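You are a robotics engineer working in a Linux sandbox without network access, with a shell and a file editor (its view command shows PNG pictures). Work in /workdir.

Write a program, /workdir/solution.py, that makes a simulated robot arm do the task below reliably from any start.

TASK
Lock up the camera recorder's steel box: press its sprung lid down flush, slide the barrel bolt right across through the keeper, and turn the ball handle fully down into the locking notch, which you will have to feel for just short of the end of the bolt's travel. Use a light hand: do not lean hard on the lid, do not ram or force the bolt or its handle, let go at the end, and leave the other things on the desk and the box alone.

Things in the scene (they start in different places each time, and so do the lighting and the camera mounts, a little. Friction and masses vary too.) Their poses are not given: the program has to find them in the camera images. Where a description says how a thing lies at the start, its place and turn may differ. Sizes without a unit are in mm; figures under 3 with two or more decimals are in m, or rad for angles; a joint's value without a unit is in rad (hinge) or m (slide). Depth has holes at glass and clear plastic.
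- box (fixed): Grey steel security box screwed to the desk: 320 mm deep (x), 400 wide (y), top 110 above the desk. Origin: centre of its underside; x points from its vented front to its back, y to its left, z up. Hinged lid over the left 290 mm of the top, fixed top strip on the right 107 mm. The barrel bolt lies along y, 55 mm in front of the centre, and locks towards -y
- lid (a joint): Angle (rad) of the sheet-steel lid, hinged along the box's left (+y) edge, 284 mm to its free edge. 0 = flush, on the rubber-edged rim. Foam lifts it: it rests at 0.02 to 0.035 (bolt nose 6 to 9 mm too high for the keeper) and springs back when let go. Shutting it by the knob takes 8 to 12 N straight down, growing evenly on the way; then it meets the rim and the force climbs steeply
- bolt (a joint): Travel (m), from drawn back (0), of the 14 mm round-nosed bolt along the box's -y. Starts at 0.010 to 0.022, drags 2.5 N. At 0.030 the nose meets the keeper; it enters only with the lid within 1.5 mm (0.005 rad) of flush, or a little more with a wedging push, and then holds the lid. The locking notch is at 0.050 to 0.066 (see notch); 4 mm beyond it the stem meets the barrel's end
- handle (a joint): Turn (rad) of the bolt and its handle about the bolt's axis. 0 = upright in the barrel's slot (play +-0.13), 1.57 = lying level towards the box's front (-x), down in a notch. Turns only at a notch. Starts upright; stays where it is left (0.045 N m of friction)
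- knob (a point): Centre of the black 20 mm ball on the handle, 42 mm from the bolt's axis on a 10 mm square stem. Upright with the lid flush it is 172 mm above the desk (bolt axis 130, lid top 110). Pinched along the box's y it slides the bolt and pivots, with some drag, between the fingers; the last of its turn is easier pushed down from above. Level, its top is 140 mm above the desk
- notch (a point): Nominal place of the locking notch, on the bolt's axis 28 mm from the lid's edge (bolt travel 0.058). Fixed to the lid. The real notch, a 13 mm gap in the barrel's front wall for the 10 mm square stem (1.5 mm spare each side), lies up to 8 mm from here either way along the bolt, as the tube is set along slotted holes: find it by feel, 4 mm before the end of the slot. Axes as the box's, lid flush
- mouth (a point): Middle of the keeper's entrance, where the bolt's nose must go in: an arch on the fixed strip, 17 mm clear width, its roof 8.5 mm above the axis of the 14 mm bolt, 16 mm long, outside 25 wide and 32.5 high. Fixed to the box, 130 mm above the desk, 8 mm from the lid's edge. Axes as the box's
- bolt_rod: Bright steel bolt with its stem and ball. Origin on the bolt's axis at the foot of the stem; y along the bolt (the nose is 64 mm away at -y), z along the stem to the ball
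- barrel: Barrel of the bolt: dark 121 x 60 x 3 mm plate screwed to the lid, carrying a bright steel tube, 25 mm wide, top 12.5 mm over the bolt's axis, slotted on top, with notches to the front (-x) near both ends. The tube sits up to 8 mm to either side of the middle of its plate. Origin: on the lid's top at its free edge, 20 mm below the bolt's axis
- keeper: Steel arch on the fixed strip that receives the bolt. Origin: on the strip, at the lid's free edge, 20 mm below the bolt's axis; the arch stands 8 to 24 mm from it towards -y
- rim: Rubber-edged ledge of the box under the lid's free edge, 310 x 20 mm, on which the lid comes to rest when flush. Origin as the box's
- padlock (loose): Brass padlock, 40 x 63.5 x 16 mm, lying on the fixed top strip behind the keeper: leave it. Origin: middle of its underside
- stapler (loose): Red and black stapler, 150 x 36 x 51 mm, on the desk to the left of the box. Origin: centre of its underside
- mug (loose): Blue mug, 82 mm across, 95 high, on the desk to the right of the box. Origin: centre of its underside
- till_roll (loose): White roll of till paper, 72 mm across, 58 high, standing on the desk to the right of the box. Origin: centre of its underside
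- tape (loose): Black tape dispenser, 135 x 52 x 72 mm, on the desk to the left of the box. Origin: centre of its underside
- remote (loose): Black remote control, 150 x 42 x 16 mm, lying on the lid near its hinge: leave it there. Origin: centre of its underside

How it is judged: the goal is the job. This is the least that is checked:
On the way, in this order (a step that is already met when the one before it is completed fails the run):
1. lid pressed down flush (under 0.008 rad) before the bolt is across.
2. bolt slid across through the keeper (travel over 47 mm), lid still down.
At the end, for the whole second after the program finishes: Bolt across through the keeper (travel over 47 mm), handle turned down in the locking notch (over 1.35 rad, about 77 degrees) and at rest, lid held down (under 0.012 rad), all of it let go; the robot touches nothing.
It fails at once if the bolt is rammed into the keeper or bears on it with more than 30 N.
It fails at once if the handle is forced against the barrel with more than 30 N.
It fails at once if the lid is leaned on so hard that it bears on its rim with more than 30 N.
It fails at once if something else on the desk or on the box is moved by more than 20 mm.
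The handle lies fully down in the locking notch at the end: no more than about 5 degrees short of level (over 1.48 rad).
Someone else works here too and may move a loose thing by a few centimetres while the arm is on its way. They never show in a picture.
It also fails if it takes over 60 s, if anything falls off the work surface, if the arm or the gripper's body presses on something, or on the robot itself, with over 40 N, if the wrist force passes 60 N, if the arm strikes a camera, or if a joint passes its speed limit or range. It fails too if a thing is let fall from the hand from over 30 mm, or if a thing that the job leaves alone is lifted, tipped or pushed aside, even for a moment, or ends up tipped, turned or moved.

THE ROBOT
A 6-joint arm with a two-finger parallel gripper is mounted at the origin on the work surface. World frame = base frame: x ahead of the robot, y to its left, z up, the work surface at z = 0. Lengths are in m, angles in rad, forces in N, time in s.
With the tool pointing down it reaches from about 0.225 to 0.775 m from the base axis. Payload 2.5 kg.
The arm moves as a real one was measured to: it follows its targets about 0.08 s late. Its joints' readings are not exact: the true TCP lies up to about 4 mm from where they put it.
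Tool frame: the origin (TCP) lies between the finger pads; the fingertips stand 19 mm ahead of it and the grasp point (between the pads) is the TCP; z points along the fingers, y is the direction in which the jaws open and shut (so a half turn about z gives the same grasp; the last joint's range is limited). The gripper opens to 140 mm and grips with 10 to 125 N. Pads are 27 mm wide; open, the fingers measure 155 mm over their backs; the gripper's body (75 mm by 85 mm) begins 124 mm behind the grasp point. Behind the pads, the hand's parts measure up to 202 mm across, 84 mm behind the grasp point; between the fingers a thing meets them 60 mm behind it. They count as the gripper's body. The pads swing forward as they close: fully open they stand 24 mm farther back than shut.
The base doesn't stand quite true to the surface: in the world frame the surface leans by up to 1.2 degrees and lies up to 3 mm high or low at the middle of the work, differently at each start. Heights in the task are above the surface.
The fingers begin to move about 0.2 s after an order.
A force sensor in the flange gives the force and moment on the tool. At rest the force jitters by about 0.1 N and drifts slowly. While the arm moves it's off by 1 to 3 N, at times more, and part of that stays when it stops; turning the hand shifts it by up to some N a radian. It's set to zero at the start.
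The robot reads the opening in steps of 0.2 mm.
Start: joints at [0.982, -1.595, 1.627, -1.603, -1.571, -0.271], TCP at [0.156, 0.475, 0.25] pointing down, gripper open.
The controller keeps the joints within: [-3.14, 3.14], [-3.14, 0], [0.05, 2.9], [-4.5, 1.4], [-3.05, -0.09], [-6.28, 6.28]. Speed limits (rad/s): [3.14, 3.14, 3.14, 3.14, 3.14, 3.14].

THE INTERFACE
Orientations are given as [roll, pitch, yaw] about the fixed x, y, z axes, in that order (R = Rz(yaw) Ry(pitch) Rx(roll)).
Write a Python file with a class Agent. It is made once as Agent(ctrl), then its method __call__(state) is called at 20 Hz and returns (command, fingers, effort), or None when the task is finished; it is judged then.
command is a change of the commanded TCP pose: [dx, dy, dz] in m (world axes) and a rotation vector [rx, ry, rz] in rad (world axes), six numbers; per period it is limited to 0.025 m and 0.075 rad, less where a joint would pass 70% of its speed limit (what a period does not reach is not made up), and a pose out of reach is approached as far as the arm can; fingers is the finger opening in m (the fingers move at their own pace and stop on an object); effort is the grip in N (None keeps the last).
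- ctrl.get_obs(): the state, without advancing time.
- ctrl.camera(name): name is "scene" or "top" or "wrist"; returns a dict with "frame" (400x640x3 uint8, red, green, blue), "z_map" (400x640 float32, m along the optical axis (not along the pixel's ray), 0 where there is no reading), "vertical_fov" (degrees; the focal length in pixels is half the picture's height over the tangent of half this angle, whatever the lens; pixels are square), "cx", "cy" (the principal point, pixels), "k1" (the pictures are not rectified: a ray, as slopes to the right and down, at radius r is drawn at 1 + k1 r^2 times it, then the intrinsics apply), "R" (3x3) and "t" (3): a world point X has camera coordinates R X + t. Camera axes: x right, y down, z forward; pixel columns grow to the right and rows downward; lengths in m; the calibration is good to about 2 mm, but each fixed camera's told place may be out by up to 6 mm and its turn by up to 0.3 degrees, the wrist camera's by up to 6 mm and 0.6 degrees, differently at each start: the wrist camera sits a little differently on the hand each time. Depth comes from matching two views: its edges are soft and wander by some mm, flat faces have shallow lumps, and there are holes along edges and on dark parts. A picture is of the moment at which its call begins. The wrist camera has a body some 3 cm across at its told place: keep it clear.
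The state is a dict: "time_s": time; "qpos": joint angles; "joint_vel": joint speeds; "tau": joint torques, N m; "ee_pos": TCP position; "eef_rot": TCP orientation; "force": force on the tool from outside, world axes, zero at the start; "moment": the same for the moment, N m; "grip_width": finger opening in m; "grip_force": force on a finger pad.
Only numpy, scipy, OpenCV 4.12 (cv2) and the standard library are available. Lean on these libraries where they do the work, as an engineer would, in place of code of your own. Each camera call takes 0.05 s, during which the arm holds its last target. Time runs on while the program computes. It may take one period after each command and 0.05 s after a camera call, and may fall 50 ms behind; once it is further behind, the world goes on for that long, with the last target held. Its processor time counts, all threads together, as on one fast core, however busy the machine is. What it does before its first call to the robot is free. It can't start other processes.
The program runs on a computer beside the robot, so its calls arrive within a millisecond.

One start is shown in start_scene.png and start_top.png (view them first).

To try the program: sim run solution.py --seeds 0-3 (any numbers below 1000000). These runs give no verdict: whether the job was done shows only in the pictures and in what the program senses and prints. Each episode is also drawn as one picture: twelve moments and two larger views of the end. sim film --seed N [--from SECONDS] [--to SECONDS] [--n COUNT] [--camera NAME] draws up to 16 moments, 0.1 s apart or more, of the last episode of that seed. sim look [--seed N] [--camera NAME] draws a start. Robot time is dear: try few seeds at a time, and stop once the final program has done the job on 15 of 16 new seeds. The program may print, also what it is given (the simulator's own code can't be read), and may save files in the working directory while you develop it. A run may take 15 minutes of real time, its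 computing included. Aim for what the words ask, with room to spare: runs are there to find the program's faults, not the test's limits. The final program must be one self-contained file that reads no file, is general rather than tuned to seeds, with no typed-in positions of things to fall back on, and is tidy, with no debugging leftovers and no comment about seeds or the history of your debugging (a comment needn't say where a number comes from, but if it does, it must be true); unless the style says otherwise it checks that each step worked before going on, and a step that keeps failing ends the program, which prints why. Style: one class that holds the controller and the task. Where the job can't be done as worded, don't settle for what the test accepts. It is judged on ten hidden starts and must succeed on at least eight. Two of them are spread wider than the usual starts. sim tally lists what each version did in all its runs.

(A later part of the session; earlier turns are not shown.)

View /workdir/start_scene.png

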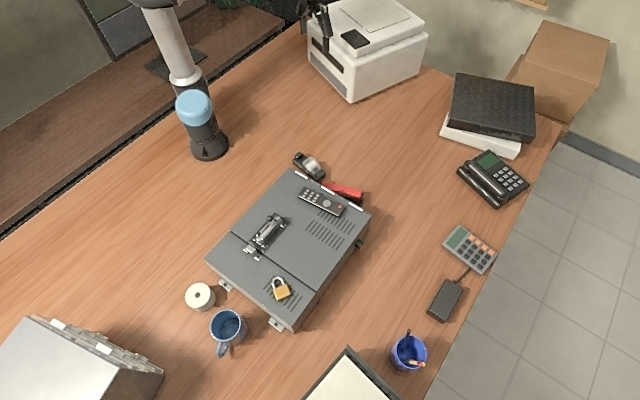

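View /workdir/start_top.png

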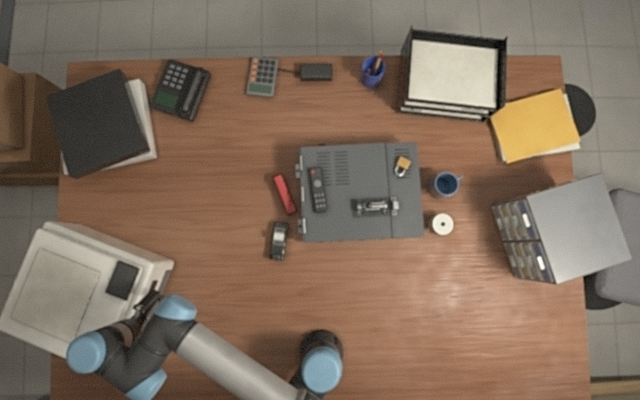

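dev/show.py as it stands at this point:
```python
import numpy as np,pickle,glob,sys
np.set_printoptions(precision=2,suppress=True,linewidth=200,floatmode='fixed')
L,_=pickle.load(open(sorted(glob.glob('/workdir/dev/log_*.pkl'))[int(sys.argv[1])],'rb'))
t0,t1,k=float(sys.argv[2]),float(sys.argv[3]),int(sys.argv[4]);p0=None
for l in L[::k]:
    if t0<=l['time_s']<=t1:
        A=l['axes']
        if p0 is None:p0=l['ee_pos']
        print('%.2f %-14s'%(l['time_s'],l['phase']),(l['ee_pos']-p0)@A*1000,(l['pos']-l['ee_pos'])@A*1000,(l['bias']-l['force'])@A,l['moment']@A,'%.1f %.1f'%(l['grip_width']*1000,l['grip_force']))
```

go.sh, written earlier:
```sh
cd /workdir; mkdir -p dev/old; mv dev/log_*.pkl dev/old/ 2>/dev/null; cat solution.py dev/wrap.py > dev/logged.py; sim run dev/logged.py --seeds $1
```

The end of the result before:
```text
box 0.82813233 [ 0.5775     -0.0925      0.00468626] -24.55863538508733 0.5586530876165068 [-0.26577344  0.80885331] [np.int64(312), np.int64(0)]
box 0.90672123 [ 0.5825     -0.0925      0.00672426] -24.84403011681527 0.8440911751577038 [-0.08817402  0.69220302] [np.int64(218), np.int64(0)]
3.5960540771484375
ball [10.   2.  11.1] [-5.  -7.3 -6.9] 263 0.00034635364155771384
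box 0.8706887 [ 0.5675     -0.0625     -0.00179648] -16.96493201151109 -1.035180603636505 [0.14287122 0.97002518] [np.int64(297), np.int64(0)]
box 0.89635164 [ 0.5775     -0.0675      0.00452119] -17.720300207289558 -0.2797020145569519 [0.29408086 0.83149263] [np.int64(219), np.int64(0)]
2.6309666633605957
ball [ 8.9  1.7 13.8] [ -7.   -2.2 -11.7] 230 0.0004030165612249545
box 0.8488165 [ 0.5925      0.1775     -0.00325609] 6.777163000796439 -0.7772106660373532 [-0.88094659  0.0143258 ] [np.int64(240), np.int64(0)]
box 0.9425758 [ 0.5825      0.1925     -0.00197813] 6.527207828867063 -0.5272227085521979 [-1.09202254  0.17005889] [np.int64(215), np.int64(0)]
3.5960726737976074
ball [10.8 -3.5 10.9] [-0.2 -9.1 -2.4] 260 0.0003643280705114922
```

```bash
cd /workdir; bash dev/go.sh 0; python3 dev/show.py 0 8 60 2
```

```text
seed 0: ran (27.96 s, 0.41 s of it while the program computed)
  peaks (forces smoothed over 0.04 s; joint_speed as a share of its limit): {'wrist_N': 23.96, 'joint_speed': 0.32}
  printed:
    box 0.90672123 [ 0.5825     -0.0925      0.00672426] -24.84403011681527 0.8440911751577038 [-0.08817402  0.69220302] [np.int64(218), np.int64(0)]
    ball [ 9.9  1.8 12.6] [-4.7 -7.  -7. ] 239 0.0003558143910392473
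    ball [ 9.9  2.  11.8] [ 0.1 -0.1  0. ] 278 0.00037369709128495365
    angle 1.4549999999999979
seed 0 drawn, picture: /workdir/pics/film_5_0.png
1 run
8.06 press          [0.00 0.00 0.00] [-0.09  0.15 -0.74] [ 0.90  0.96 -3.99] [-0.67  0.06 -0.12] 16.8 32.4
8.16 press          [ 0.04 -0.04 -0.34] [-0.13  0.19 -0.81] [ 1.07  1.49 -4.93] [-0.77  0.07 -0.13] 16.8 32.5
8.26 press          [ 0.08 -0.09 -0.67] [-0.16  0.24 -0.87] [ 0.84  1.83 -5.83] [-0.90  0.08 -0.11] 16.8 32.5
8.36 press          [ 0.12 -0.13 -1.02] [-0.21  0.28 -0.93] [ 1.18  2.72 -6.58] [-0.97  0.10 -0.11] 16.8 32.6
8.46 press          [ 0.15 -0.13 -1.37] [-0.23  0.28 -0.98] [ 1.39  2.27 -7.23] [-0.95  0.12 -0.12] 16.8 32.6
8.56 press          [ 0.18 -0.13 -1.71] [-0.27  0.28 -1.03] [ 1.31  2.17 -7.88] [-0.95  0.13 -0.11] 16.8 32.7
8.66 press          [ 0.21 -0.13 -2.06] [-0.29  0.28 -1.08] [ 1.46  2.71 -7.97] [-0.94  0.14 -0.11] 16.8 32.7
8.76 press          [ 0.24 -0.13 -2.40] [-0.33  0.27 -1.14] [ 1.31  2.13 -8.87] [-0.93  0.14 -0.11] 16.8 32.7
8.86 press          [ 0.27 -0.12 -2.76] [-0.36  0.27 -1.18] [ 1.50  2.51 -9.17] [-0.92  0.16 -0.11] 16.8 32.8
8.96 press          [ 0.31 -0.12 -3.10] [-0.40  0.27 -1.25] [  1.41   2.65 -10.11] [-0.92  0.18 -0.12] 16.8 32.8
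9.06 press          [ 0.34 -0.12 -3.45] [-0.42  0.27 -1.29] [  1.94   2.89 -10.58] [-0.92  0.19 -0.12] 16.8 32.9
9.16 press          [ 0.37 -0.12 -3.80] [-0.46  0.27 -1.35] [  1.65   2.69 -11.24] [-0.90  0.18 -0.12] 16.8 32.9
9.26 press          [ 0.53 -0.12 -3.98] [-0.61  0.27 -1.57] [  2.03   3.03 -15.38] [-0.90  0.22 -0.11] 16.8 33.2
9.36 hold           [ 0.71 -0.12 -4.06] [-0.79  0.27 -1.48] [  1.96   2.54 -18.10] [-0.88  0.24 -0.11] 16.8 33.4
9.46 hold           [ 0.75 -0.11 -4.06] [-0.83  0.26 -1.49] [  1.87   2.66 -18.02] [-0.90  0.25 -0.12] 16.8 33.5
9.56 hold           [ 0.75 -0.12 -4.06] [-0.83  0.27 -1.48] [  1.84   2.44 -18.07] [-0.89  0.24 -0.12] 16.8 33.5
9.66 hold           [ 0.74 -0.11 -4.06] [-0.83  0.26 -1.49] [  1.78   2.93 -17.87] [-0.90  0.24 -0.12] 16.8 33.5
9.76 hold           [ 0.75 -0.12 -4.05] [-0.84  0.27 -1.49] [  1.86   2.94 -18.01] [-0.90  0.24 -0.13] 16.8 33.5
9.86 slide          [ 0.76 -0.20 -4.05] [-0.85 -0.45 -1.46] [  2.18   2.55 -17.75] [-0.77  0.23 -0.12] 16.8 33.4
9.96 slide          [ 0.74 -0.50 -4.04] [-0.83 -0.96 -1.43] [  1.36  -0.09 -17.58] [ 0.21  0.12 -0.12] 16.8 33.4
10.06 slide          [ 0.72 -0.91 -4.03] [-0.81 -1.34 -1.42] [  1.11  -2.82 -17.12] [ 0.89  0.01 -0.11] 16.8 33.4
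10.16 slide          [ 0.72 -1.68 -4.03] [-0.80 -1.37 -1.40] [  1.07  -2.89 -16.80] [ 0.89 -0.02 -0.12] 16.8 33.4
10.26 slide          [ 0.71 -2.47 -4.02] [-0.80 -1.38 -1.40] [  1.17  -2.33 -16.33] [ 0.87 -0.05 -0.11] 16.8 33.4
10.36 slide          [ 0.72 -3.27 -4.02] [-0.80 -1.38 -1.40] [  0.54  -2.05 -16.56] [ 0.86 -0.07 -0.11] 16.8 33.4
10.46 slide          [ 0.72 -4.07 -4.02] [-0.80 -1.38 -1.39] [  0.77  -2.66 -16.16] [ 0.89 -0.08 -0.11] 16.8 33.3
10.56 slide          [ 0.72 -4.87 -4.02] [-0.80 -1.38 -1.39] [  1.10  -2.72 -16.27] [ 0.90 -0.08 -0.10] 16.8 33.3
10.66 slide          [ 0.72 -5.67 -4.01] [-0.81 -1.38 -1.39] [  0.10  -2.46 -16.28] [ 0.89 -0.09 -0.12] 16.8 33.3
10.76 slide          [ 0.72 -6.48 -4.01] [-0.81 -1.37 -1.38] [  0.95  -2.22 -16.47] [ 0.89 -0.08 -0.11] 16.8 33.3
10.86 slide          [ 0.72 -7.28 -4.01] [-0.80 -1.37 -1.37] [  0.87  -2.61 -16.38] [ 0.90 -0.10 -0.11] 16.8 33.3
10.96 slide          [ 0.71 -8.08 -4.01] [-0.80 -1.37 -1.38] [  0.65  -2.86 -15.61] [ 0.90 -0.11 -0.12] 16.8 33.3
11.06 slide          [ 0.72 -8.89 -4.01] [-0.80 -1.36 -1.38] [  0.45  -2.59 -15.78] [ 0.88 -0.10 -0.11] 16.8 33.3
11.16 slide          [ 0.72 -9.69 -4.01] [-0.81 -1.37 -1.40] [  1.38  -2.44 -15.53] [ 0.88 -0.10 -0.11] 16.8 33.3
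11.26 slide          [  0.72 -10.49  -4.01] [-0.81 -1.37 -1.40] [  1.17  -1.92 -15.74] [ 0.87 -0.08 -0.11] 16.8 33.3
11.36 slide          [  0.72 -11.29  -4.02] [-0.81 -1.36 -1.40] [  1.52  -2.23 -15.61] [ 0.87 -0.06 -0.12] 16.8 33.3
11.46 slide          [  0.72 -12.09  -4.02] [-0.81 -1.36 -1.41] [  0.73  -2.43 -15.74] [ 0.87 -0.06 -0.12] 16.8 33.3
11.56 slide          [  0.73 -12.89  -4.02] [-0.81 -1.36 -1.41] [  1.25  -2.42 -16.15] [ 0.89 -0.07 -0.11] 16.8 33.3
11.66 slide          [  0.73 -13.70  -4.02] [-0.81 -1.35 -1.40] [  1.07  -2.49 -16.47] [ 0.89 -0.05 -0.11] 16.8 33.3
11.76 slide          [  0.73 -14.50  -4.03] [-0.81 -1.35 -1.40] [  0.87  -2.50 -16.27] [ 0.89 -0.06 -0.12] 16.8 33.3
11.86 slide          [  0.73 -15.30  -4.02] [-0.82 -1.35 -1.41] [  0.83  -2.76 -16.17] [ 0.89 -0.09 -0.12] 16.8 33.3
11.96 slide          [  0.73 -16.09  -4.02] [-0.81 -1.36 -1.40] [  0.08  -2.99 -15.76] [ 0.90 -0.09 -0.13] 16.8 33.3
12.06 slide          [  0.73 -16.89  -4.02] [-0.81 -1.36 -1.41] [  0.44  -2.95 -15.65] [ 0.88 -0.09 -0.12] 16.8 33.3
12.16 slide          [  0.74 -17.70  -4.02] [-0.82 -1.35 -1.41] [  0.67  -2.95 -15.89] [ 0.90 -0.08 -0.12] 16.8 33.3
12.26 slide          [  0.73 -18.50  -4.02] [-0.82 -1.35 -1.41] [  0.91  -3.08 -16.03] [ 0.90 -0.08 -0.11] 16.8 33.3
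12.36 slide          [  0.74 -19.31  -4.03] [-0.82 -1.34 -1.40] [  0.95  -2.99 -15.96] [ 0.91 -0.07 -0.11] 16.8 33.3
12.46 slide          [  0.74 -20.10  -4.03] [-0.82 -1.35 -1.40] [  1.44  -2.81 -16.11] [ 0.89 -0.07 -0.11] 16.8 33.3
12.56 slide          [  0.73 -20.90  -4.02] [-0.82 -1.35 -1.40] [  0.93  -3.09 -16.16] [ 0.90 -0.09 -0.11] 16.8 33.3
12.66 slide          [  0.74 -21.71  -4.02] [-0.82 -1.34 -1.40] [  0.45  -3.16 -16.52] [ 0.90 -0.10 -0.12] 16.8 33.3
12.76 slide          [  0.73 -22.51  -4.03] [-0.82 -1.34 -1.38] [  0.79  -2.99 -16.39] [ 0.91 -0.10 -0.12] 16.8 33.3
12.86 slide          [  0.73 -23.31  -4.02] [-0.82 -1.34 -1.39] [  0.60  -2.90 -15.93] [ 0.90 -0.11 -0.11] 16.8 33.3
12.96 slide          [  0.74 -24.11  -4.02] [-0.82 -1.34 -1.38] [  0.22  -2.71 -16.45] [ 0.89 -0.13 -0.11] 16.8 33.3
13.06 slide          [  0.74 -24.92  -4.01] [-0.82 -1.33 -1.39] [  0.21  -2.76 -16.11] [ 0.90 -0.14 -0.12] 16.8 33.3
13.16 slide          [  0.73 -25.72  -4.01] [-0.82 -1.34 -1.38] [  0.31  -2.72 -16.29] [ 0.91 -0.15 -0.12] 16.8 33.3
13.26 slide          [  0.74 -26.52  -4.01] [-0.82 -1.33 -1.39] [  0.43  -2.53 -15.90] [ 0.88 -0.12 -0.12] 16.8 33.3
13.36 slide          [  0.73 -27.31  -4.02] [-0.82 -1.34 -1.38] [  0.82  -2.35 -16.04] [ 0.87 -0.14 -0.10] 16.8 33.3
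13.46 slide          [  0.74 -28.12  -4.01] [-0.82 -1.33 -1.38] [  1.38  -2.52 -16.16] [ 0.88 -0.12 -0.11] 16.8 33.3
13.56 slide          [  0.74 -28.92  -4.01] [-0.83 -1.33 -1.38] [  1.26  -2.37 -16.08] [ 0.88 -0.12 -0.10] 16.8 33.3
13.66 slide          [  0.74 -29.72  -4.02] [-0.82 -1.33 -1.38] [  0.59  -2.14 -15.90] [ 0.87 -0.14 -0.12] 16.8 33.3
13.76 slide          [  0.74 -30.52  -4.02] [-0.82 -1.33 -1.38] [  0.53  -2.48 -15.73] [ 0.88 -0.16 -0.12] 16.8 33.3
13.86 slide          [  0.74 -31.32  -4.02] [-0.83 -1.33 -1.38] [  0.89  -2.33 -16.06] [ 0.89 -0.14 -0.11] 16.8 33.3
13.96 slide          [  0.74 -32.13  -4.02] [-0.83 -1.32 -1.37] [  1.66  -2.31 -16.62] [ 0.89 -0.13 -0.10] 16.8 33.3
14.06 slide          [  0.74 -32.93  -4.01] [-0.82 -1.32 -1.37] [  1.24  -3.07 -16.07] [ 0.90 -0.15 -0.10] 16.8 33.3
14.16 slide          [  0.74 -33.73  -4.01] [-0.83 -1.32 -1.37] [  0.94  -2.91 -15.99] [ 0.91 -0.15 -0.11] 16.8 33.3
14.26 slide          [  0.74 -34.53  -4.01] [-0.82 -1.32 -1.37] [  1.03  -2.55 -15.84] [ 0.90 -0.14 -0.11] 16.8 33.3
14.36 slide          [  0.74 -35.34  -4.01] [-0.83 -1.31 -1.37] [  0.92  -2.47 -15.76] [ 0.90 -0.17 -0.11] 16.8 33.3
14.46 slide          [  0.74 -36.14  -4.01] [-0.83 -1.32 -1.37] [  0.51  -2.27 -15.84] [ 0.88 -0.17 -0.11] 16.8 33.3
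14.56 slide          [  0.74 -36.94  -4.01] [-0.83 -1.31 -1.37] [  0.64  -2.09 -16.07] [ 0.87 -0.17 -0.12] 16.8 33.3
14.66 slide          [  0.74 -37.74  -4.01] [-0.83 -1.32 -1.37] [  0.83  -2.24 -15.52] [ 0.88 -0.17 -0.12] 16.8 33.3
14.76 slide          [  0.75 -38.54  -4.01] [-0.83 -1.31 -1.38] [  0.57  -2.43 -15.53] [ 0.88 -0.16 -0.12] 16.8 33.3
14.86 slide          [  0.75 -39.34  -4.02] [-0.83 -1.31 -1.38] [  0.71  -2.23 -15.74] [ 0.89 -0.17 -0.12] 16.8 33.3
14.96 slide          [  0.75 -40.14  -4.01] [-0.84 -1.31 -1.38] [  0.71  -2.66 -15.98] [ 0.89 -0.16 -0.12] 16.8 33.3
15.06 slide          [  0.75 -40.94  -4.01] [-0.84 -1.31 -1.38] [  0.86  -2.77 -16.10] [ 0.88 -0.15 -0.13] 16.8 33.3
15.16 slide          [  0.75 -41.75  -4.02] [-0.83 -1.31 -1.38] [  1.07  -2.28 -15.94] [ 0.87 -0.15 -0.11] 16.8 33.3
15.26 slide          [  0.75 -42.54  -4.01] [-0.84 -1.31 -1.38] [  0.82  -2.16 -16.20] [ 0.89 -0.16 -0.12] 16.8 33.3
15.36 slide          [  0.75 -43.35  -4.02] [-0.84 -1.30 -1.37] [  0.36  -2.12 -15.89] [ 0.89 -0.17 -0.11] 16.8 33.3
15.46 slide          [  0.76 -44.15  -4.01] [-0.84 -1.30 -1.38] [  0.60  -2.58 -16.27] [ 0.88 -0.15 -0.11] 16.8 33.3
15.56 slide          [  0.76 -44.95  -4.01] [-0.84 -1.30 -1.38] [  0.51  -1.67 -15.94] [ 0.87 -0.17 -0.11] 16.8 33.3
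15.66 slide          [  0.75 -45.76  -4.01] [-0.83 -1.30 -1.38] [ -0.19  -2.60 -15.36] [ 0.89 -0.18 -0.12] 16.8 33.3
15.76 slide          [  0.76 -46.56  -4.01] [-0.84 -1.29 -1.38] [ -0.21  -3.10 -16.02] [ 0.89 -0.18 -0.12] 16.8 33.3
15.86 slide          [  0.76 -47.35  -4.02] [-0.84 -1.31 -1.38] [  0.65  -3.46 -16.00] [ 1.22 -0.17 -0.11] 16.8 33.3
15.96 slide          [  0.75 -47.69  -4.01] [-0.84 -1.76 -1.38] [  0.72  -7.65 -16.32] [ 2.57 -0.18 -0.11] 16.8 33.4
16.06 slide          [  0.74 -47.96  -4.00] [-0.83 -2.29 -1.37] [  0.28 -11.68 -16.51] [ 3.94 -0.22 -0.10] 16.8 33.4
16.16 hold           [  0.74 -48.24  -3.99] [-0.82 -2.41 -1.38] [  0.54 -15.69 -16.67] [ 5.26 -0.29 -0.10] 16.8 33.5
16.26 hold           [  0.73 -48.37  -3.98] [-0.82 -2.28 -1.39] [  0.27 -17.44 -16.81] [ 5.87 -0.31 -0.10] 16.8 33.5
16.36 hold           [  0.73 -48.37  -3.98] [-0.81 -2.28 -1.39] [  0.22 -17.46 -16.89] [ 5.86 -0.33 -0.09] 16.8 33.5
16.46 hold           [  0.73 -48.36  -3.98] [-0.82 -2.29 -1.39] [  0.14 -17.17 -16.89] [ 5.86 -0.34 -0.10] 16.8 33.5
16.56 hold           [  0.73 -48.36  -3.99] [-0.81 -2.29 -1.38] [  0.33 -17.14 -16.78] [ 5.86 -0.34 -0.10] 16.8 33.5
16.66 back           [  0.73 -48.36  -3.98] [-0.82 -2.14 -1.30] [  0.22 -17.28 -16.90] [ 5.86 -0.34 -0.10] 16.8 33.5
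16.76 back           [  0.71 -48.24  -3.96] [-0.79 -1.96 -1.17] [  0.01 -16.88 -15.38] [ 5.66 -0.49 -0.10] 16.8 33.4
16.86 back           [  0.68 -48.15  -3.93] [-0.76 -1.75 -1.08] [ -0.73 -15.30 -13.64] [ 5.16 -0.64 -0.09] 16.8 33.3
16.96 back           [  0.63 -48.06  -3.90] [-0.72 -1.54 -1.01] [ -0.79 -13.58 -12.30] [ 4.62 -0.65 -0.10] 16.8 33.1
17.06 back           [  0.59 -47.95  -3.88] [-0.67 -1.35 -0.95] [ -0.84 -12.35 -11.80] [ 4.13 -0.64 -0.10] 16.8 33.1
17.16 back           [  0.55 -47.85  -3.87] [-0.64 -1.15 -0.90] [ -0.59 -10.66 -11.10] [ 3.61 -0.62 -0.12] 16.8 33.0
17.26 back           [  0.51 -47.74  -3.85] [-0.60 -0.96 -0.87] [ -0.65  -9.25 -10.47] [ 3.11 -0.57 -0.11] 16.8 32.9
17.36 back           [  0.49 -47.64  -3.84] [-0.57 -0.76 -0.84] [-0.47 -7.35 -9.87] [ 2.60 -0.54 -0.10] 16.8 32.9
17.46 back           [  0.47 -47.54  -3.83] [-0.56 -0.56 -0.82] [-0.43 -6.04 -9.44] [ 2.09 -0.51 -0.12] 16.8 32.8
17.56 back           [  0.46 -47.43  -3.82] [-0.55 -0.37 -0.81] [-0.39 -4.28 -8.88] [ 1.64 -0.51 -0.12] 16.8 32.8
17.66 back           [  0.46 -47.30  -3.82] [-0.54 -0.20 -0.80] [-0.26 -3.18 -8.59] [ 1.18 -0.51 -0.12] 16.8 32.8
17.76 back           [  0.46 -47.17  -3.81] [-0.55 -0.03 -0.80] [-0.14 -1.89 -8.61] [ 0.74 -0.49 -0.11] 16.8 32.8
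17.86 back           [  0.46 -47.05  -3.82] [-0.54  0.15 -0.79] [-0.19 -1.02 -8.08] [ 0.30 -0.49 -0.11] 16.8 32.8
17.96 back           [  0.47 -46.92  -3.80] [-0.55  0.32 -0.80] [-0.32  0.54 -8.16] [-0.15 -0.48 -0.12] 16.8 32.8
18.06 back           [  0.47 -46.80  -3.80] [-0.55  0.50 -0.79] [-0.41  1.76 -8.14] [-0.57 -0.47 -0.12] 16.8 32.7
18.16 back           [  0.47 -46.66  -3.80] [-0.55  0.66 -0.79] [-0.29  2.73 -8.36] [-0.93 -0.46 -0.12] 16.8 32.7
18.26 back           [  0.47 -46.40  -3.79] [-0.55  0.70 -0.79] [-0.22  2.94 -8.39] [-0.94 -0.44 -0.12] 16.8 32.7
18.36 back           [  0.47 -46.10  -3.78] [-0.56  0.70 -0.79] [-0.32  2.98 -8.47] [-0.95 -0.45 -0.12] 16.8 32.7
18.46 back           [  0.47 -45.80  -3.78] [-0.55  0.70 -0.78] [-0.35  3.12 -8.46] [-0.94 -0.45 -0.12] 16.8 32.8
18.56 back           [  0.47 -45.51  -3.77] [-0.55  0.70 -0.78] [-0.14  3.23 -8.77] [-0.93 -0.45 -0.12] 16.8 32.8
18.66 loosen         [  0.47 -45.20  -3.76] [-0.55  0.55 -0.78] [-0.54  2.87 -8.08] [-0.93 -0.45 -0.12] 16.8 32.7
18.76 loosen         [  0.47 -45.00  -3.74] [-0.56  0.35 -0.80] [-0.09  2.93 -8.42] [-0.94 -0.45 -0.12] 16.8 32.8
18.86 loosen         [  0.47 -44.98  -3.74] [-0.55  0.33 -0.80] [-0.16  2.83 -8.56] [-0.93 -0.45 -0.13] 16.8 32.7
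18.96 loosen         [  0.46 -44.98  -3.75] [-0.55  0.33 -0.79] [-0.22  3.12 -8.52] [-0.92 -0.44 -0.12] 16.8 32.7
19.06 loosen         [  0.47 -44.99  -3.74] [-0.55  0.34 -0.80] [-0.09  3.14 -8.66] [-0.92 -0.44 -0.13] 16.8 32.8
19.16 loosen         [  0.47 -44.99  -3.75] [-0.55  0.34 -0.79] [-0.21  2.99 -8.42] [-0.92 -0.44 -0.12] 16.8 32.8
19.26 loosen         [  0.47 -44.98  -3.75] [-0.55  0.33 -0.79] [-0.16  2.91 -8.35] [-0.93 -0.44 -0.11] 16.8 32.8
19.36 turn           [  0.47 -44.99  -3.74] [-1.18  0.34 -0.75] [ 0.01  3.10 -8.06] [-0.92 -0.44 -0.12] 16.8 32.8
19.46 turn           [  0.05 -45.03  -3.72] [-2.03  0.37 -0.71] [-0.71  2.82 -8.53] [-0.93 -0.62 -0.13] 16.8 32.7
19.56 turn           [ -1.10 -45.00  -3.63] [-2.15  0.35 -0.77] [-1.71  2.31 -8.57] [-0.90 -0.76 -0.12] 16.8 32.7
19.66 turn           [ -2.31 -44.99  -3.57] [-2.19  0.33 -0.84] [-1.18  1.77 -8.54] [-0.87 -0.90 -0.12] 16.8 32.7
19.76 turn           [ -3.54 -44.98  -3.57] [-2.23  0.33 -0.90] [-2.01  2.23 -8.11] [-0.85 -1.06 -0.12] 16.8 32.7
19.86 turn           [ -4.75 -44.97  -3.59] [-2.27  0.32 -0.99] [-2.60  2.40 -7.99] [-0.82 -1.27 -0.11] 16.8 32.7
19.96 turn           [ -5.82 -44.96  -3.62] [-2.45  0.31 -1.13] [-4.52  2.05 -8.16] [-0.76 -1.96 -0.11] 16.8 32.7
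20.06 turn           [ -6.81 -44.95  -3.66] [-2.70  0.30 -1.33] [-7.20  1.58 -7.50] [-0.70 -2.78 -0.10] 16.8 32.6
20.16 turn           [ -7.75 -44.95  -3.75] [-2.97  0.30 -1.56] [-9.82  1.47 -7.19] [-0.65 -3.69 -0.09] 16.8 32.6
20.26 turn           [ -9.22 -44.80  -4.15] [-2.72  0.15 -1.52] [-3.46 -1.66 -6.90] [ 0.41 -1.51 -0.12] 16.8 32.6
20.36 turn           [-10.93 -44.64  -4.81] [-2.21 -0.01 -1.23] [-2.69  0.16 -6.69] [-0.05 -1.41 -0.11] 16.8 32.6
20.46 turn           [-12.14 -44.65  -5.17] [-2.19 -0.00 -1.26] [-2.75  0.07 -6.68] [-0.11 -1.28 -0.11] 16.8 32.7
20.56 turn           [-13.37 -44.67  -5.59] [-2.14  0.02 -1.30] [-3.13 -0.01 -6.68] [-0.14 -1.29 -0.11] 16.8 32.7
20.66 turn           [-14.57 -44.68  -6.05] [-2.10  0.03 -1.34] [-3.05 -0.08 -6.22] [-0.16 -1.28 -0.11] 16.8 32.7
20.76 turn           [-15.75 -44.70  -6.55] [-2.06  0.05 -1.37] [-2.42  0.03 -6.68] [-0.20 -1.16 -0.10] 16.8 32.7
20.86 turn           [-16.93 -44.71  -7.09] [-2.02  0.06 -1.36] [-2.08  0.52 -7.14] [-0.24 -1.03 -0.11] 16.8 32.7
20.96 turn           [-18.10 -44.72  -7.65] [-1.97  0.06 -1.39] [-1.81  0.31 -6.72] [-0.28 -0.99 -0.12] 16.8 32.7
21.06 turn           [-19.24 -44.72  -8.23] [-1.93  0.07 -1.42] [-1.46  0.77 -6.66] [-0.32 -0.97 -0.10] 16.8 32.7
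21.16 turn           [-20.36 -44.73  -8.85] [-1.89  0.08 -1.44] [-1.53  0.53 -6.74] [-0.33 -0.94 -0.10] 16.8 32.7
21.26 turn           [-21.48 -44.73  -9.50] [-1.85  0.08 -1.45] [-1.26  0.37 -7.01] [-0.32 -0.79 -0.11] 16.8 32.7
21.36 turn           [-22.59 -44.73 -10.17] [-1.80  0.08 -1.46] [-0.67  0.24 -7.31] [-0.33 -0.78 -0.10] 16.8 32.7
21.46 turn           [-23.67 -44.73 -10.87] [-1.76  0.08 -1.49] [-0.24 -0.20 -6.17] [-0.33 -0.70 -0.10] 16.8 32.7
21.56 turn           [-24.73 -44.73 -11.61] [-1.69  0.08 -1.52] [-0.41  0.03 -5.87] [-0.32 -0.67 -0.11] 16.8 32.7
21.66 turn           [-25.75 -44.73 -12.38] [-1.64  0.08 -1.55] [-0.21 -0.07 -5.57] [-0.35 -0.60 -0.10] 16.8 32.7
21.76 turn           [-26.75 -44.73 -13.19] [-1.59  0.08 -1.57] [-0.22 -0.36 -6.22] [-0.33 -0.57 -0.11] 16.8 32.7
21.86 turn           [-27.72 -44.73 -14.04] [-1.54  0.08 -1.58] [-0.54  0.40 -6.33] [-0.35 -0.51 -0.11] 16.8 32.7
21.96 turn           [-28.67 -44.72 -14.90] [-1.50  0.07 -1.59] [-0.03 -0.24 -6.09] [-0.36 -0.47 -0.09] 16.8 32.7
22.06 turn           [-29.59 -44.73 -15.78] [-1.46  0.08 -1.60] [ 0.04  0.33 -6.12] [-0.36 -0.51 -0.10] 16.8 32.7
22.16 turn           [-30.46 -44.73 -16.69] [-1.42  0.08 -1.64] [-0.16  0.50 -5.13] [-0.39 -0.63 -0.11] 16.8 32.7
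22.26 turn           [-31.30 -44.75 -17.65] [-1.38  0.10 -1.67] [-0.29  0.59 -5.19] [-0.40 -0.64 -0.11] 16.8 32.7
22.36 turn           [-32.11 -44.75 -18.63] [-1.34  0.10 -1.68] [-0.03  0.14 -5.32] [-0.40 -0.62 -0.11] 16.8 32.7
22.46 turn           [-32.89 -44.75 -19.64] [-1.29  0.10 -1.70] [-0.34  0.06 -5.05] [-0.42 -0.63 -0.10] 16.8 32.7
22.56 turn           [-33.64 -44.76 -20.66] [-1.25  0.11 -1.72] [-0.81  0.87 -4.91] [-0.45 -0.64 -0.10] 16.8 32.7
22.66 turn           [-34.36 -44.77 -21.71] [-1.20  0.11 -1.73] [-0.36  1.03 -4.82] [-0.47 -0.61 -0.11] 16.8 32.7
22.76 turn           [-35.04 -44.77 -22.78] [-1.15  0.12 -1.75] [-0.14  0.83 -4.99] [-0.48 -0.61 -0.11] 16.8 32.7
22.86 turn           [-35.70 -44.78 -23.88] [-1.10  0.13 -1.76] [-0.54  0.15 -4.64] [-0.49 -0.57 -0.12] 16.8 32.7
22.96 turn           [-36.31 -44.78 -24.99] [-1.07  0.13 -1.77] [ 0.21  0.76 -4.59] [-0.51 -0.57 -0.11] 16.8 32.7
23.06 turn           [-36.91 -44.78 -26.10] [-1.03  0.13 -1.79] [-0.35  1.75 -5.12] [-0.53 -0.60 -0.12] 16.8 32.7
23.16 turn           [-37.45 -44.79 -27.23] [-0.99  0.14 -1.81] [-0.18  1.24 -4.66] [-0.53 -0.63 -0.11] 16.8 32.7
23.26 turn           [-37.97 -44.79 -28.38] [-0.96  0.14 -1.83] [-0.01  1.15 -4.77] [-0.55 -0.60 -0.10] 16.8 32.7
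23.36 turn           [-38.46 -44.80 -29.55] [-0.91  0.14 -1.84] [-0.42  0.95 -4.42] [-0.56 -0.63 -0.11] 16.8 32.7
23.46 turn           [-38.91 -44.80 -30.73] [-0.87  0.15 -1.85] [-0.35  1.06 -4.78] [-0.57 -0.63 -0.11] 16.8 32.7
23.56 turn           [-39.33 -44.80 -31.93] [-0.81  0.15 -1.86] [-0.84  0.95 -4.52] [-0.58 -0.65 -0.11] 16.8 32.7
23.66 turn           [-39.70 -44.81 -33.14] [-0.76  0.16 -1.87] [-0.29  1.81 -4.17] [-0.62 -0.61 -0.12] 16.8 32.7
23.76 turn           [-40.04 -44.81 -34.36] [-0.72  0.16 -1.87] [-0.37  1.45 -4.43] [-0.62 -0.59 -0.11] 16.8 32.7
23.86 turn           [-40.35 -44.82 -35.58] [-0.67  0.16 -1.88] [-0.50  1.50 -4.00] [-0.63 -0.60 -0.11] 16.8 32.7
23.96 turn           [-40.62 -44.82 -36.82] [-0.61  0.17 -1.88] [-0.61  0.86 -3.83] [-0.62 -0.57 -0.11] 16.8 32.7
24.06 turn           [-40.84 -44.83 -38.06] [-0.58  0.18 -1.89] [-0.30  1.41 -3.30] [-0.64 -0.57 -0.11] 16.8 32.7
24.16 turn           [-41.04 -44.83 -39.31] [-0.53  0.18 -1.89] [-0.50  1.28 -4.33] [-0.64 -0.59 -0.11] 16.8 32.7
24.26 free           [-41.20 -44.83 -40.50] [-0.38  0.18 -0.70] [-1.33  1.24 -3.68] [-0.65 -0.70 -0.11] 16.8 32.7
24.36 free           [-41.22 -44.83 -40.81] [-0.35  0.18 -0.39] [-0.79  1.46 -4.03] [-0.65 -0.64 -0.12] 16.8 32.7
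24.46 free           [-41.42 -44.73 -41.00] [-0.15  0.07 -0.20] [-0.10  0.72  0.14] [-0.27 -0.33 -0.12] 26.9 0.0
24.56 free           [-41.57 -44.65 -41.19] [ 0.00  0.00 -0.01] [0.06 0.19 0.05] [-0.26 -0.34 -0.11] 44.9 0.0
24.66 free           [-41.58 -44.66 -41.20] [0.00 0.01 0.00] [ 0.04 -0.11  0.09] [-0.26 -0.34 -0.12] 45.1 0.0
24.76 free           [-41.58 -44.66 -41.20] [0.00 0.01 0.00] [ 0.32  0.09 -0.02] [-0.25 -0.34 -0.12] 45.1 0.0
24.86 free           [-41.58 -44.66 -41.20] [0.00 0.01 0.00] [-0.22 -0.02 -0.05] [-0.26 -0.33 -0.12] 45.1 0.0
24.96 free           [-41.58 -44.66 -41.20] [0.00 0.01 0.00] [0.32 0.26 0.04] [-0.26 -0.35 -0.11] 45.1 0.0
25.06 free           [-41.58 -44.65 -41.20] [ 0.01  0.00 -0.00] [-0.04  0.25 -0.27] [-0.27 -0.34 -0.11] 45.1 0.0
25.16 free           [-41.58 -44.65 -41.20] [ 0.00 -0.00 -0.00] [-0.05  0.36 -0.14] [-0.26 -0.34 -0.11] 45.1 0.0
25.26 free           [-41.58 -44.65 -41.18] [ 0.01 -0.00  1.20] [0.06 0.19 0.20] [-0.26 -0.34 -0.10] 45.1 0.0
25.36 free           [-41.65 -44.65 -40.26] [ 0.08 -0.00  3.84] [0.12 0.09 0.49] [-0.26 -0.35 -0.11] 45.1 0.0
25.46 free           [-41.65 -44.65 -37.19] [ 0.08 -0.00  6.29] [0.51 0.10 0.79] [-0.26 -0.33 -0.11] 45.1 0.0
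25.56 free           [-41.63 -44.65 -32.05] [ 0.06 -0.00  8.12] [0.21 0.24 0.73] [-0.27 -0.33 -0.12] 45.1 0.0
25.66 free           [-41.61 -44.65 -25.36] [ 0.04 -0.00  9.16] [ 0.53 -0.23  0.50] [-0.26 -0.35 -0.11] 45.1 0.0
25.76 free           [-41.58 -44.65 -17.77] [ 0.00 -0.00  9.29] [ 0.32 -0.20 -0.88] [-0.26 -0.34 -0.12] 45.1 0.0
25.86 free           [-41.56 -44.65 -10.03] [-0.01  0.00  8.52] [ 0.41 -0.10  0.12] [-0.26 -0.32 -0.11] 45.1 0.0
25.96 free           [-41.53 -44.66  -2.88] [-0.04  0.00  6.91] [-0.38  0.64 -0.57] [-0.26 -0.36 -0.11] 45.1 0.0
26.06 free           [-41.51 -44.65   2.94] [-0.06 -0.00  4.63] [ 0.31  0.56 -0.81] [-0.25 -0.33 -0.12] 45.1 0.0
26.16 free           [-41.50 -44.66   6.90] [-0.07  0.01  1.89] [-0.66  0.85  0.74] [-0.27 -0.35 -0.13] 45.1 0.0
26.26 free           [-41.50 -44.66   8.64] [-0.07  0.01  0.16] [0.11 0.51 0.27] [-0.28 -0.33 -0.13] 45.1 0.0
26.36 free           [-41.53 -44.65   8.82] [-0.04  0.00 -0.02] [0.08 0.65 0.67] [-0.29 -0.34 -0.12] 45.1 0.0
26.46 free           [-41.58 -44.65   8.80] [ 0.01 -0.00 -0.00] [0.38 0.56 0.51] [-0.29 -0.34 -0.12] 45.1 0.0
26.56 free           [-41.58 -44.65   8.79] [ 0.00 -0.00  0.00] [0.44 0.12 0.78] [-0.28 -0.33 -0.10] 45.1 0.0
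```

View /workdir/pics/film_5_0.png

```bash
cd /workdir; python3 dev/show.py 0 6.2 8.2 1; cat > dev/pic.py <<'E'
import numpy as np,pickle,glob,sys,cv2
rows=[]
for fn in sorted(glob.glob('/workdir/dev/log_*.pkl')):
    _,P=pickle.load(open(fn,'rb'))
    W=[p[1] for p in P if p[0]=='wrist'];c=W[-1]
    z=c['z_map'][140:290,220:420];h=cv2.applyColorMap(np.clip((z-.2)/.15*255,0,255).astype('u1'),cv2.COLORMAP_TURBO);h[z==0]=0
    rows.append(cv2.resize(np.hstack([W[1]['frame'][140:290,220:420,::-1],c['frame'][140:290,220:420,::-1],h]),None,fx=2.5,fy=2.5,interpolation=cv2.INTER_CUBIC))
cv2.imwrite('/workdir/dev/o.png',np.vstack(rows))
E
python3 dev/pic.py
```

View /workdir/dev/o.png

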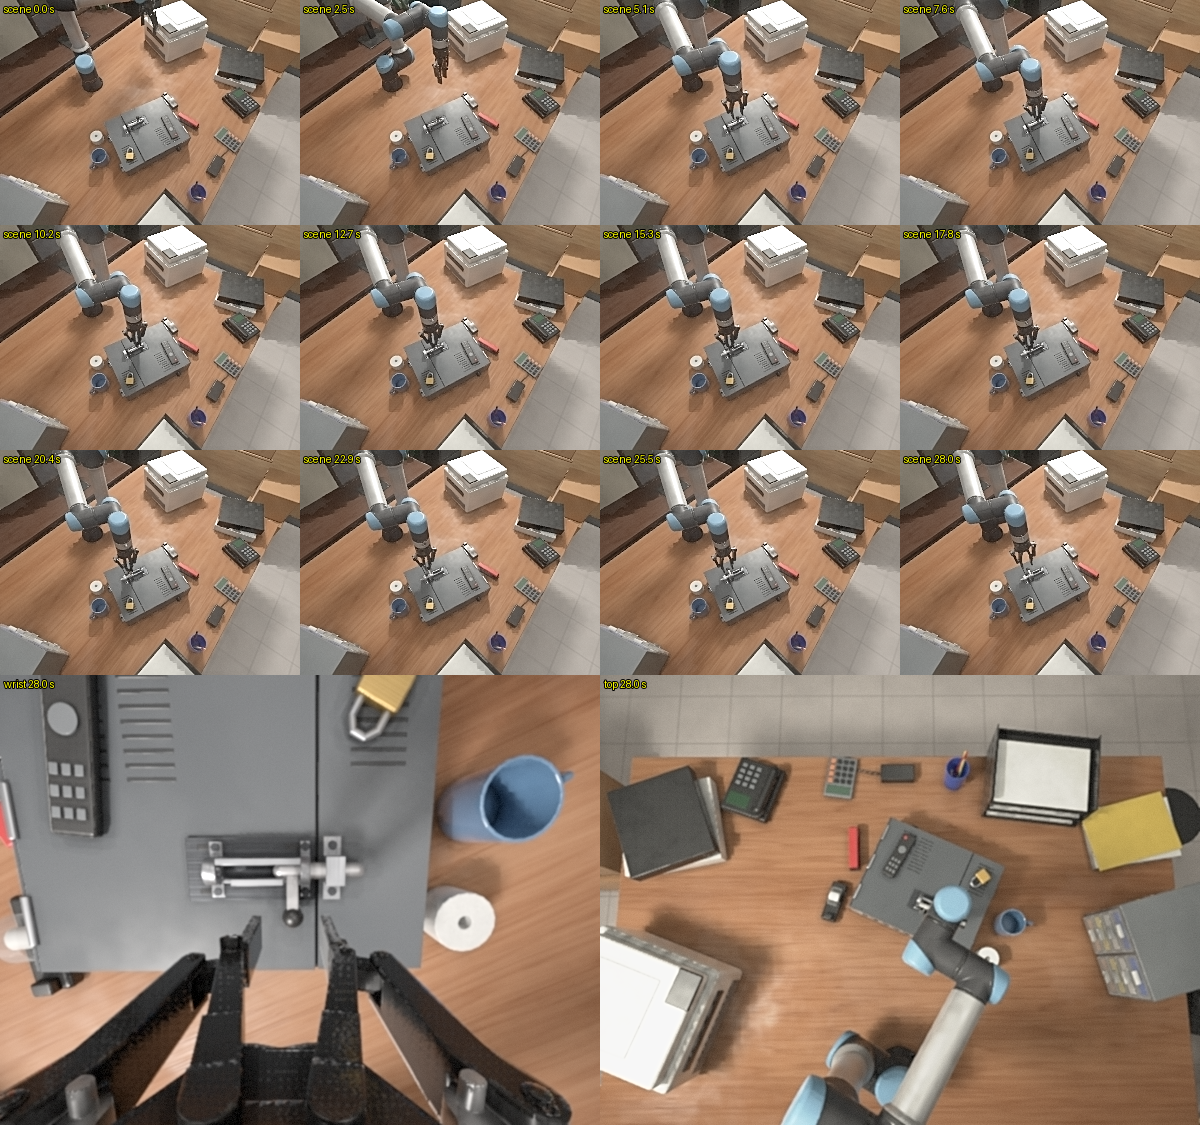

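```text
6.21 tare           [0.00 0.00 0.00] [ 0.00  0.00 -0.00] [-10.09   6.78   0.20] [-0.25 -0.34 -0.11] 45.1 0.0
6.26 grip           [ 0.00 -0.00  0.00] [-0.00  0.00 -0.00] [ 0.02 -0.08  0.07] [-0.26 -0.34 -0.11] 45.1 0.0
6.31 grip           [ 0.00 -0.00  0.00] [-0.00  0.00 -0.00] [0.13 0.05 0.18] [-0.26 -0.34 -0.11] 45.1 0.0
6.36 grip           [-0.00 -0.00 -0.00] [0.00 0.00 0.00] [-0.04 -0.01  0.17] [-0.25 -0.34 -0.12] 45.1 0.0
6.41 grip           [0.00 0.00 0.00] [ 0.00  0.00 -0.00] [-0.03 -0.14  0.07] [-0.25 -0.34 -0.12] 45.1 0.0
6.46 grip           [0.00 0.00 0.00] [ 0.00 -0.00 -0.00] [-0.02  0.08  0.16] [-0.24 -0.33 -0.11] 45.1 0.0
6.51 grip           [ 0.00 -0.00  0.00] [-0.00  0.00 -0.00] [0.09 0.16 0.07] [-0.25 -0.34 -0.10] 35.2 0.0
6.56 grip           [0.00 0.00 0.00] [ 0.00  0.00 -0.00] [-0.13  0.13  0.26] [-0.25 -0.34 -0.13] 22.5 0.0
6.61 grip           [0.00 0.08 0.01] [-0.00 -0.08 -0.01] [-0.29 -0.81  0.01] [-0.06 -0.37 -0.13] 16.8 32.1
6.66 grip           [0.00 0.08 0.01] [ 0.00 -0.08 -0.01] [ 0.16 -0.80 -0.36] [-0.03 -0.34 -0.12] 16.8 32.1
6.71 grip           [0.00 0.08 0.01] [ 0.00 -0.08 -0.01] [ 0.32 -0.60 -0.03] [-0.05 -0.33 -0.11] 16.8 32.1
6.76 grip           [0.00 0.09 0.01] [ 0.00 -0.08 -0.01] [ 0.05 -0.69 -0.40] [-0.05 -0.33 -0.11] 16.8 32.1
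6.81 grip           [0.00 0.08 0.01] [ 0.00 -0.08 -0.01] [-0.21 -0.56 -0.16] [-0.05 -0.34 -0.12] 16.8 32.1
6.86 grip           [0.00 0.08 0.01] [ 0.00 -0.08 -0.01] [ 0.34 -0.54 -0.18] [-0.05 -0.32 -0.12] 16.8 32.1
6.91 grip           [0.00 0.08 0.01] [ 0.00 -0.08 -0.01] [ 0.26 -0.72 -0.09] [-0.04 -0.33 -0.11] 16.8 32.1
6.96 grip           [0.00 0.08 0.01] [ 0.00 -0.08 -0.01] [ 0.11 -0.74 -0.11] [-0.03 -0.34 -0.11] 16.8 32.1
7.01 grip           [0.00 0.09 0.01] [ 0.00 -0.08 -0.01] [-0.08 -0.57 -0.38] [-0.05 -0.33 -0.12] 16.8 32.1
7.06 grip           [0.00 0.08 0.01] [ 0.00 -0.08 -0.01] [-0.03 -0.79 -0.17] [-0.04 -0.33 -0.12] 16.8 32.1
7.11 grip           [0.00 0.08 0.01] [ 0.00 -0.08 -0.01] [ 0.26 -0.75 -0.11] [-0.04 -0.33 -0.12] 16.8 32.1
7.16 grip           [0.00 0.08 0.01] [ 0.00 -0.08 -0.01] [ 0.06 -0.81 -0.29] [-0.04 -0.33 -0.12] 16.8 32.1
7.21 grip           [0.00 0.08 0.01] [ 0.00 -0.08 -0.01] [ 0.19 -0.52 -0.27] [-0.05 -0.33 -0.11] 16.8 32.1
7.26 grip           [0.00 0.08 0.01] [ 0.00 -0.08 -0.01] [ 0.17 -0.52 -0.28] [-0.05 -0.33 -0.12] 16.8 32.1
7.31 grip           [0.00 0.09 0.01] [-0.00 -0.08 -0.01] [-0.11 -0.77 -0.10] [-0.05 -0.33 -0.12] 16.8 32.1
7.36 grip           [0.00 0.09 0.01] [ 0.00 -0.08 -0.01] [-0.08 -0.66 -0.10] [-0.05 -0.33 -0.12] 16.8 32.1
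7.41 grip           [0.00 0.08 0.01] [ 0.00 -0.08 -0.01] [ 0.19 -0.48 -0.32] [-0.04 -0.33 -0.12] 16.8 32.1
7.46 press          [0.01 0.08 0.02] [-0.00 -0.08 -0.22] [ 0.23 -0.66 -0.41] [-0.04 -0.33 -0.12] 16.8 32.1
7.51 press          [0.01 0.09 0.00] [-0.01 -0.09 -0.40] [ 0.37 -0.86 -0.25] [-0.05 -0.31 -0.11] 16.8 32.1
7.56 press          [ 0.01  0.07 -0.12] [-0.00 -0.07 -0.48] [ 0.05 -0.65 -0.71] [-0.08 -0.28 -0.11] 16.8 32.1
7.61 press          [ 0.02  0.06 -0.27] [-0.01 -0.06 -0.53] [ 0.28 -0.57 -0.92] [-0.14 -0.25 -0.12] 16.8 32.2
7.66 press          [ 0.02  0.04 -0.46] [-0.01 -0.03 -0.54] [ 0.40 -0.53 -1.25] [-0.20 -0.21 -0.11] 16.8 32.2
7.71 press          [ 0.03  0.02 -0.63] [-0.02 -0.01 -0.57] [ 0.61 -0.24 -1.63] [-0.27 -0.15 -0.11] 16.8 32.2
7.76 press          [ 0.03 -0.01 -0.81] [-0.03  0.01 -0.59] [ 0.62 -0.30 -1.88] [-0.31 -0.12 -0.11] 16.8 32.2
7.81 press          [ 0.04 -0.03 -0.98] [-0.04  0.03 -0.62] [ 0.53  0.05 -2.07] [-0.37 -0.09 -0.12] 16.8 32.3
7.86 press          [ 0.05 -0.06 -1.16] [-0.05  0.06 -0.64] [ 0.68  0.37 -2.87] [-0.44 -0.04 -0.12] 16.8 32.3
7.91 press          [ 0.05 -0.08 -1.33] [-0.05  0.08 -0.67] [ 0.93  0.42 -3.12] [-0.51  0.01 -0.11] 16.8 32.3
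7.96 press          [ 0.06 -0.11 -1.51] [-0.05  0.11 -0.69] [ 1.12  0.83 -3.45] [-0.57  0.05 -0.12] 16.8 32.3
8.01 press          [ 0.07 -0.12 -1.68] [-0.07  0.13 -0.72] [ 1.10  1.09 -3.96] [-0.61  0.06 -0.12] 16.8 32.4
8.06 press          [ 0.09 -0.15 -1.86] [-0.09  0.15 -0.74] [ 0.90  0.96 -3.99] [-0.67  0.06 -0.12] 16.8 32.4
8.11 press          [ 0.11 -0.17 -2.02] [-0.11  0.17 -0.78] [ 0.84  1.14 -4.50] [-0.73  0.07 -0.11] 16.8 32.4
8.16 press          [ 0.13 -0.19 -2.19] [-0.13  0.19 -0.81] [ 1.07  1.49 -4.93] [-0.77  0.07 -0.13] 16.8 32.5
```

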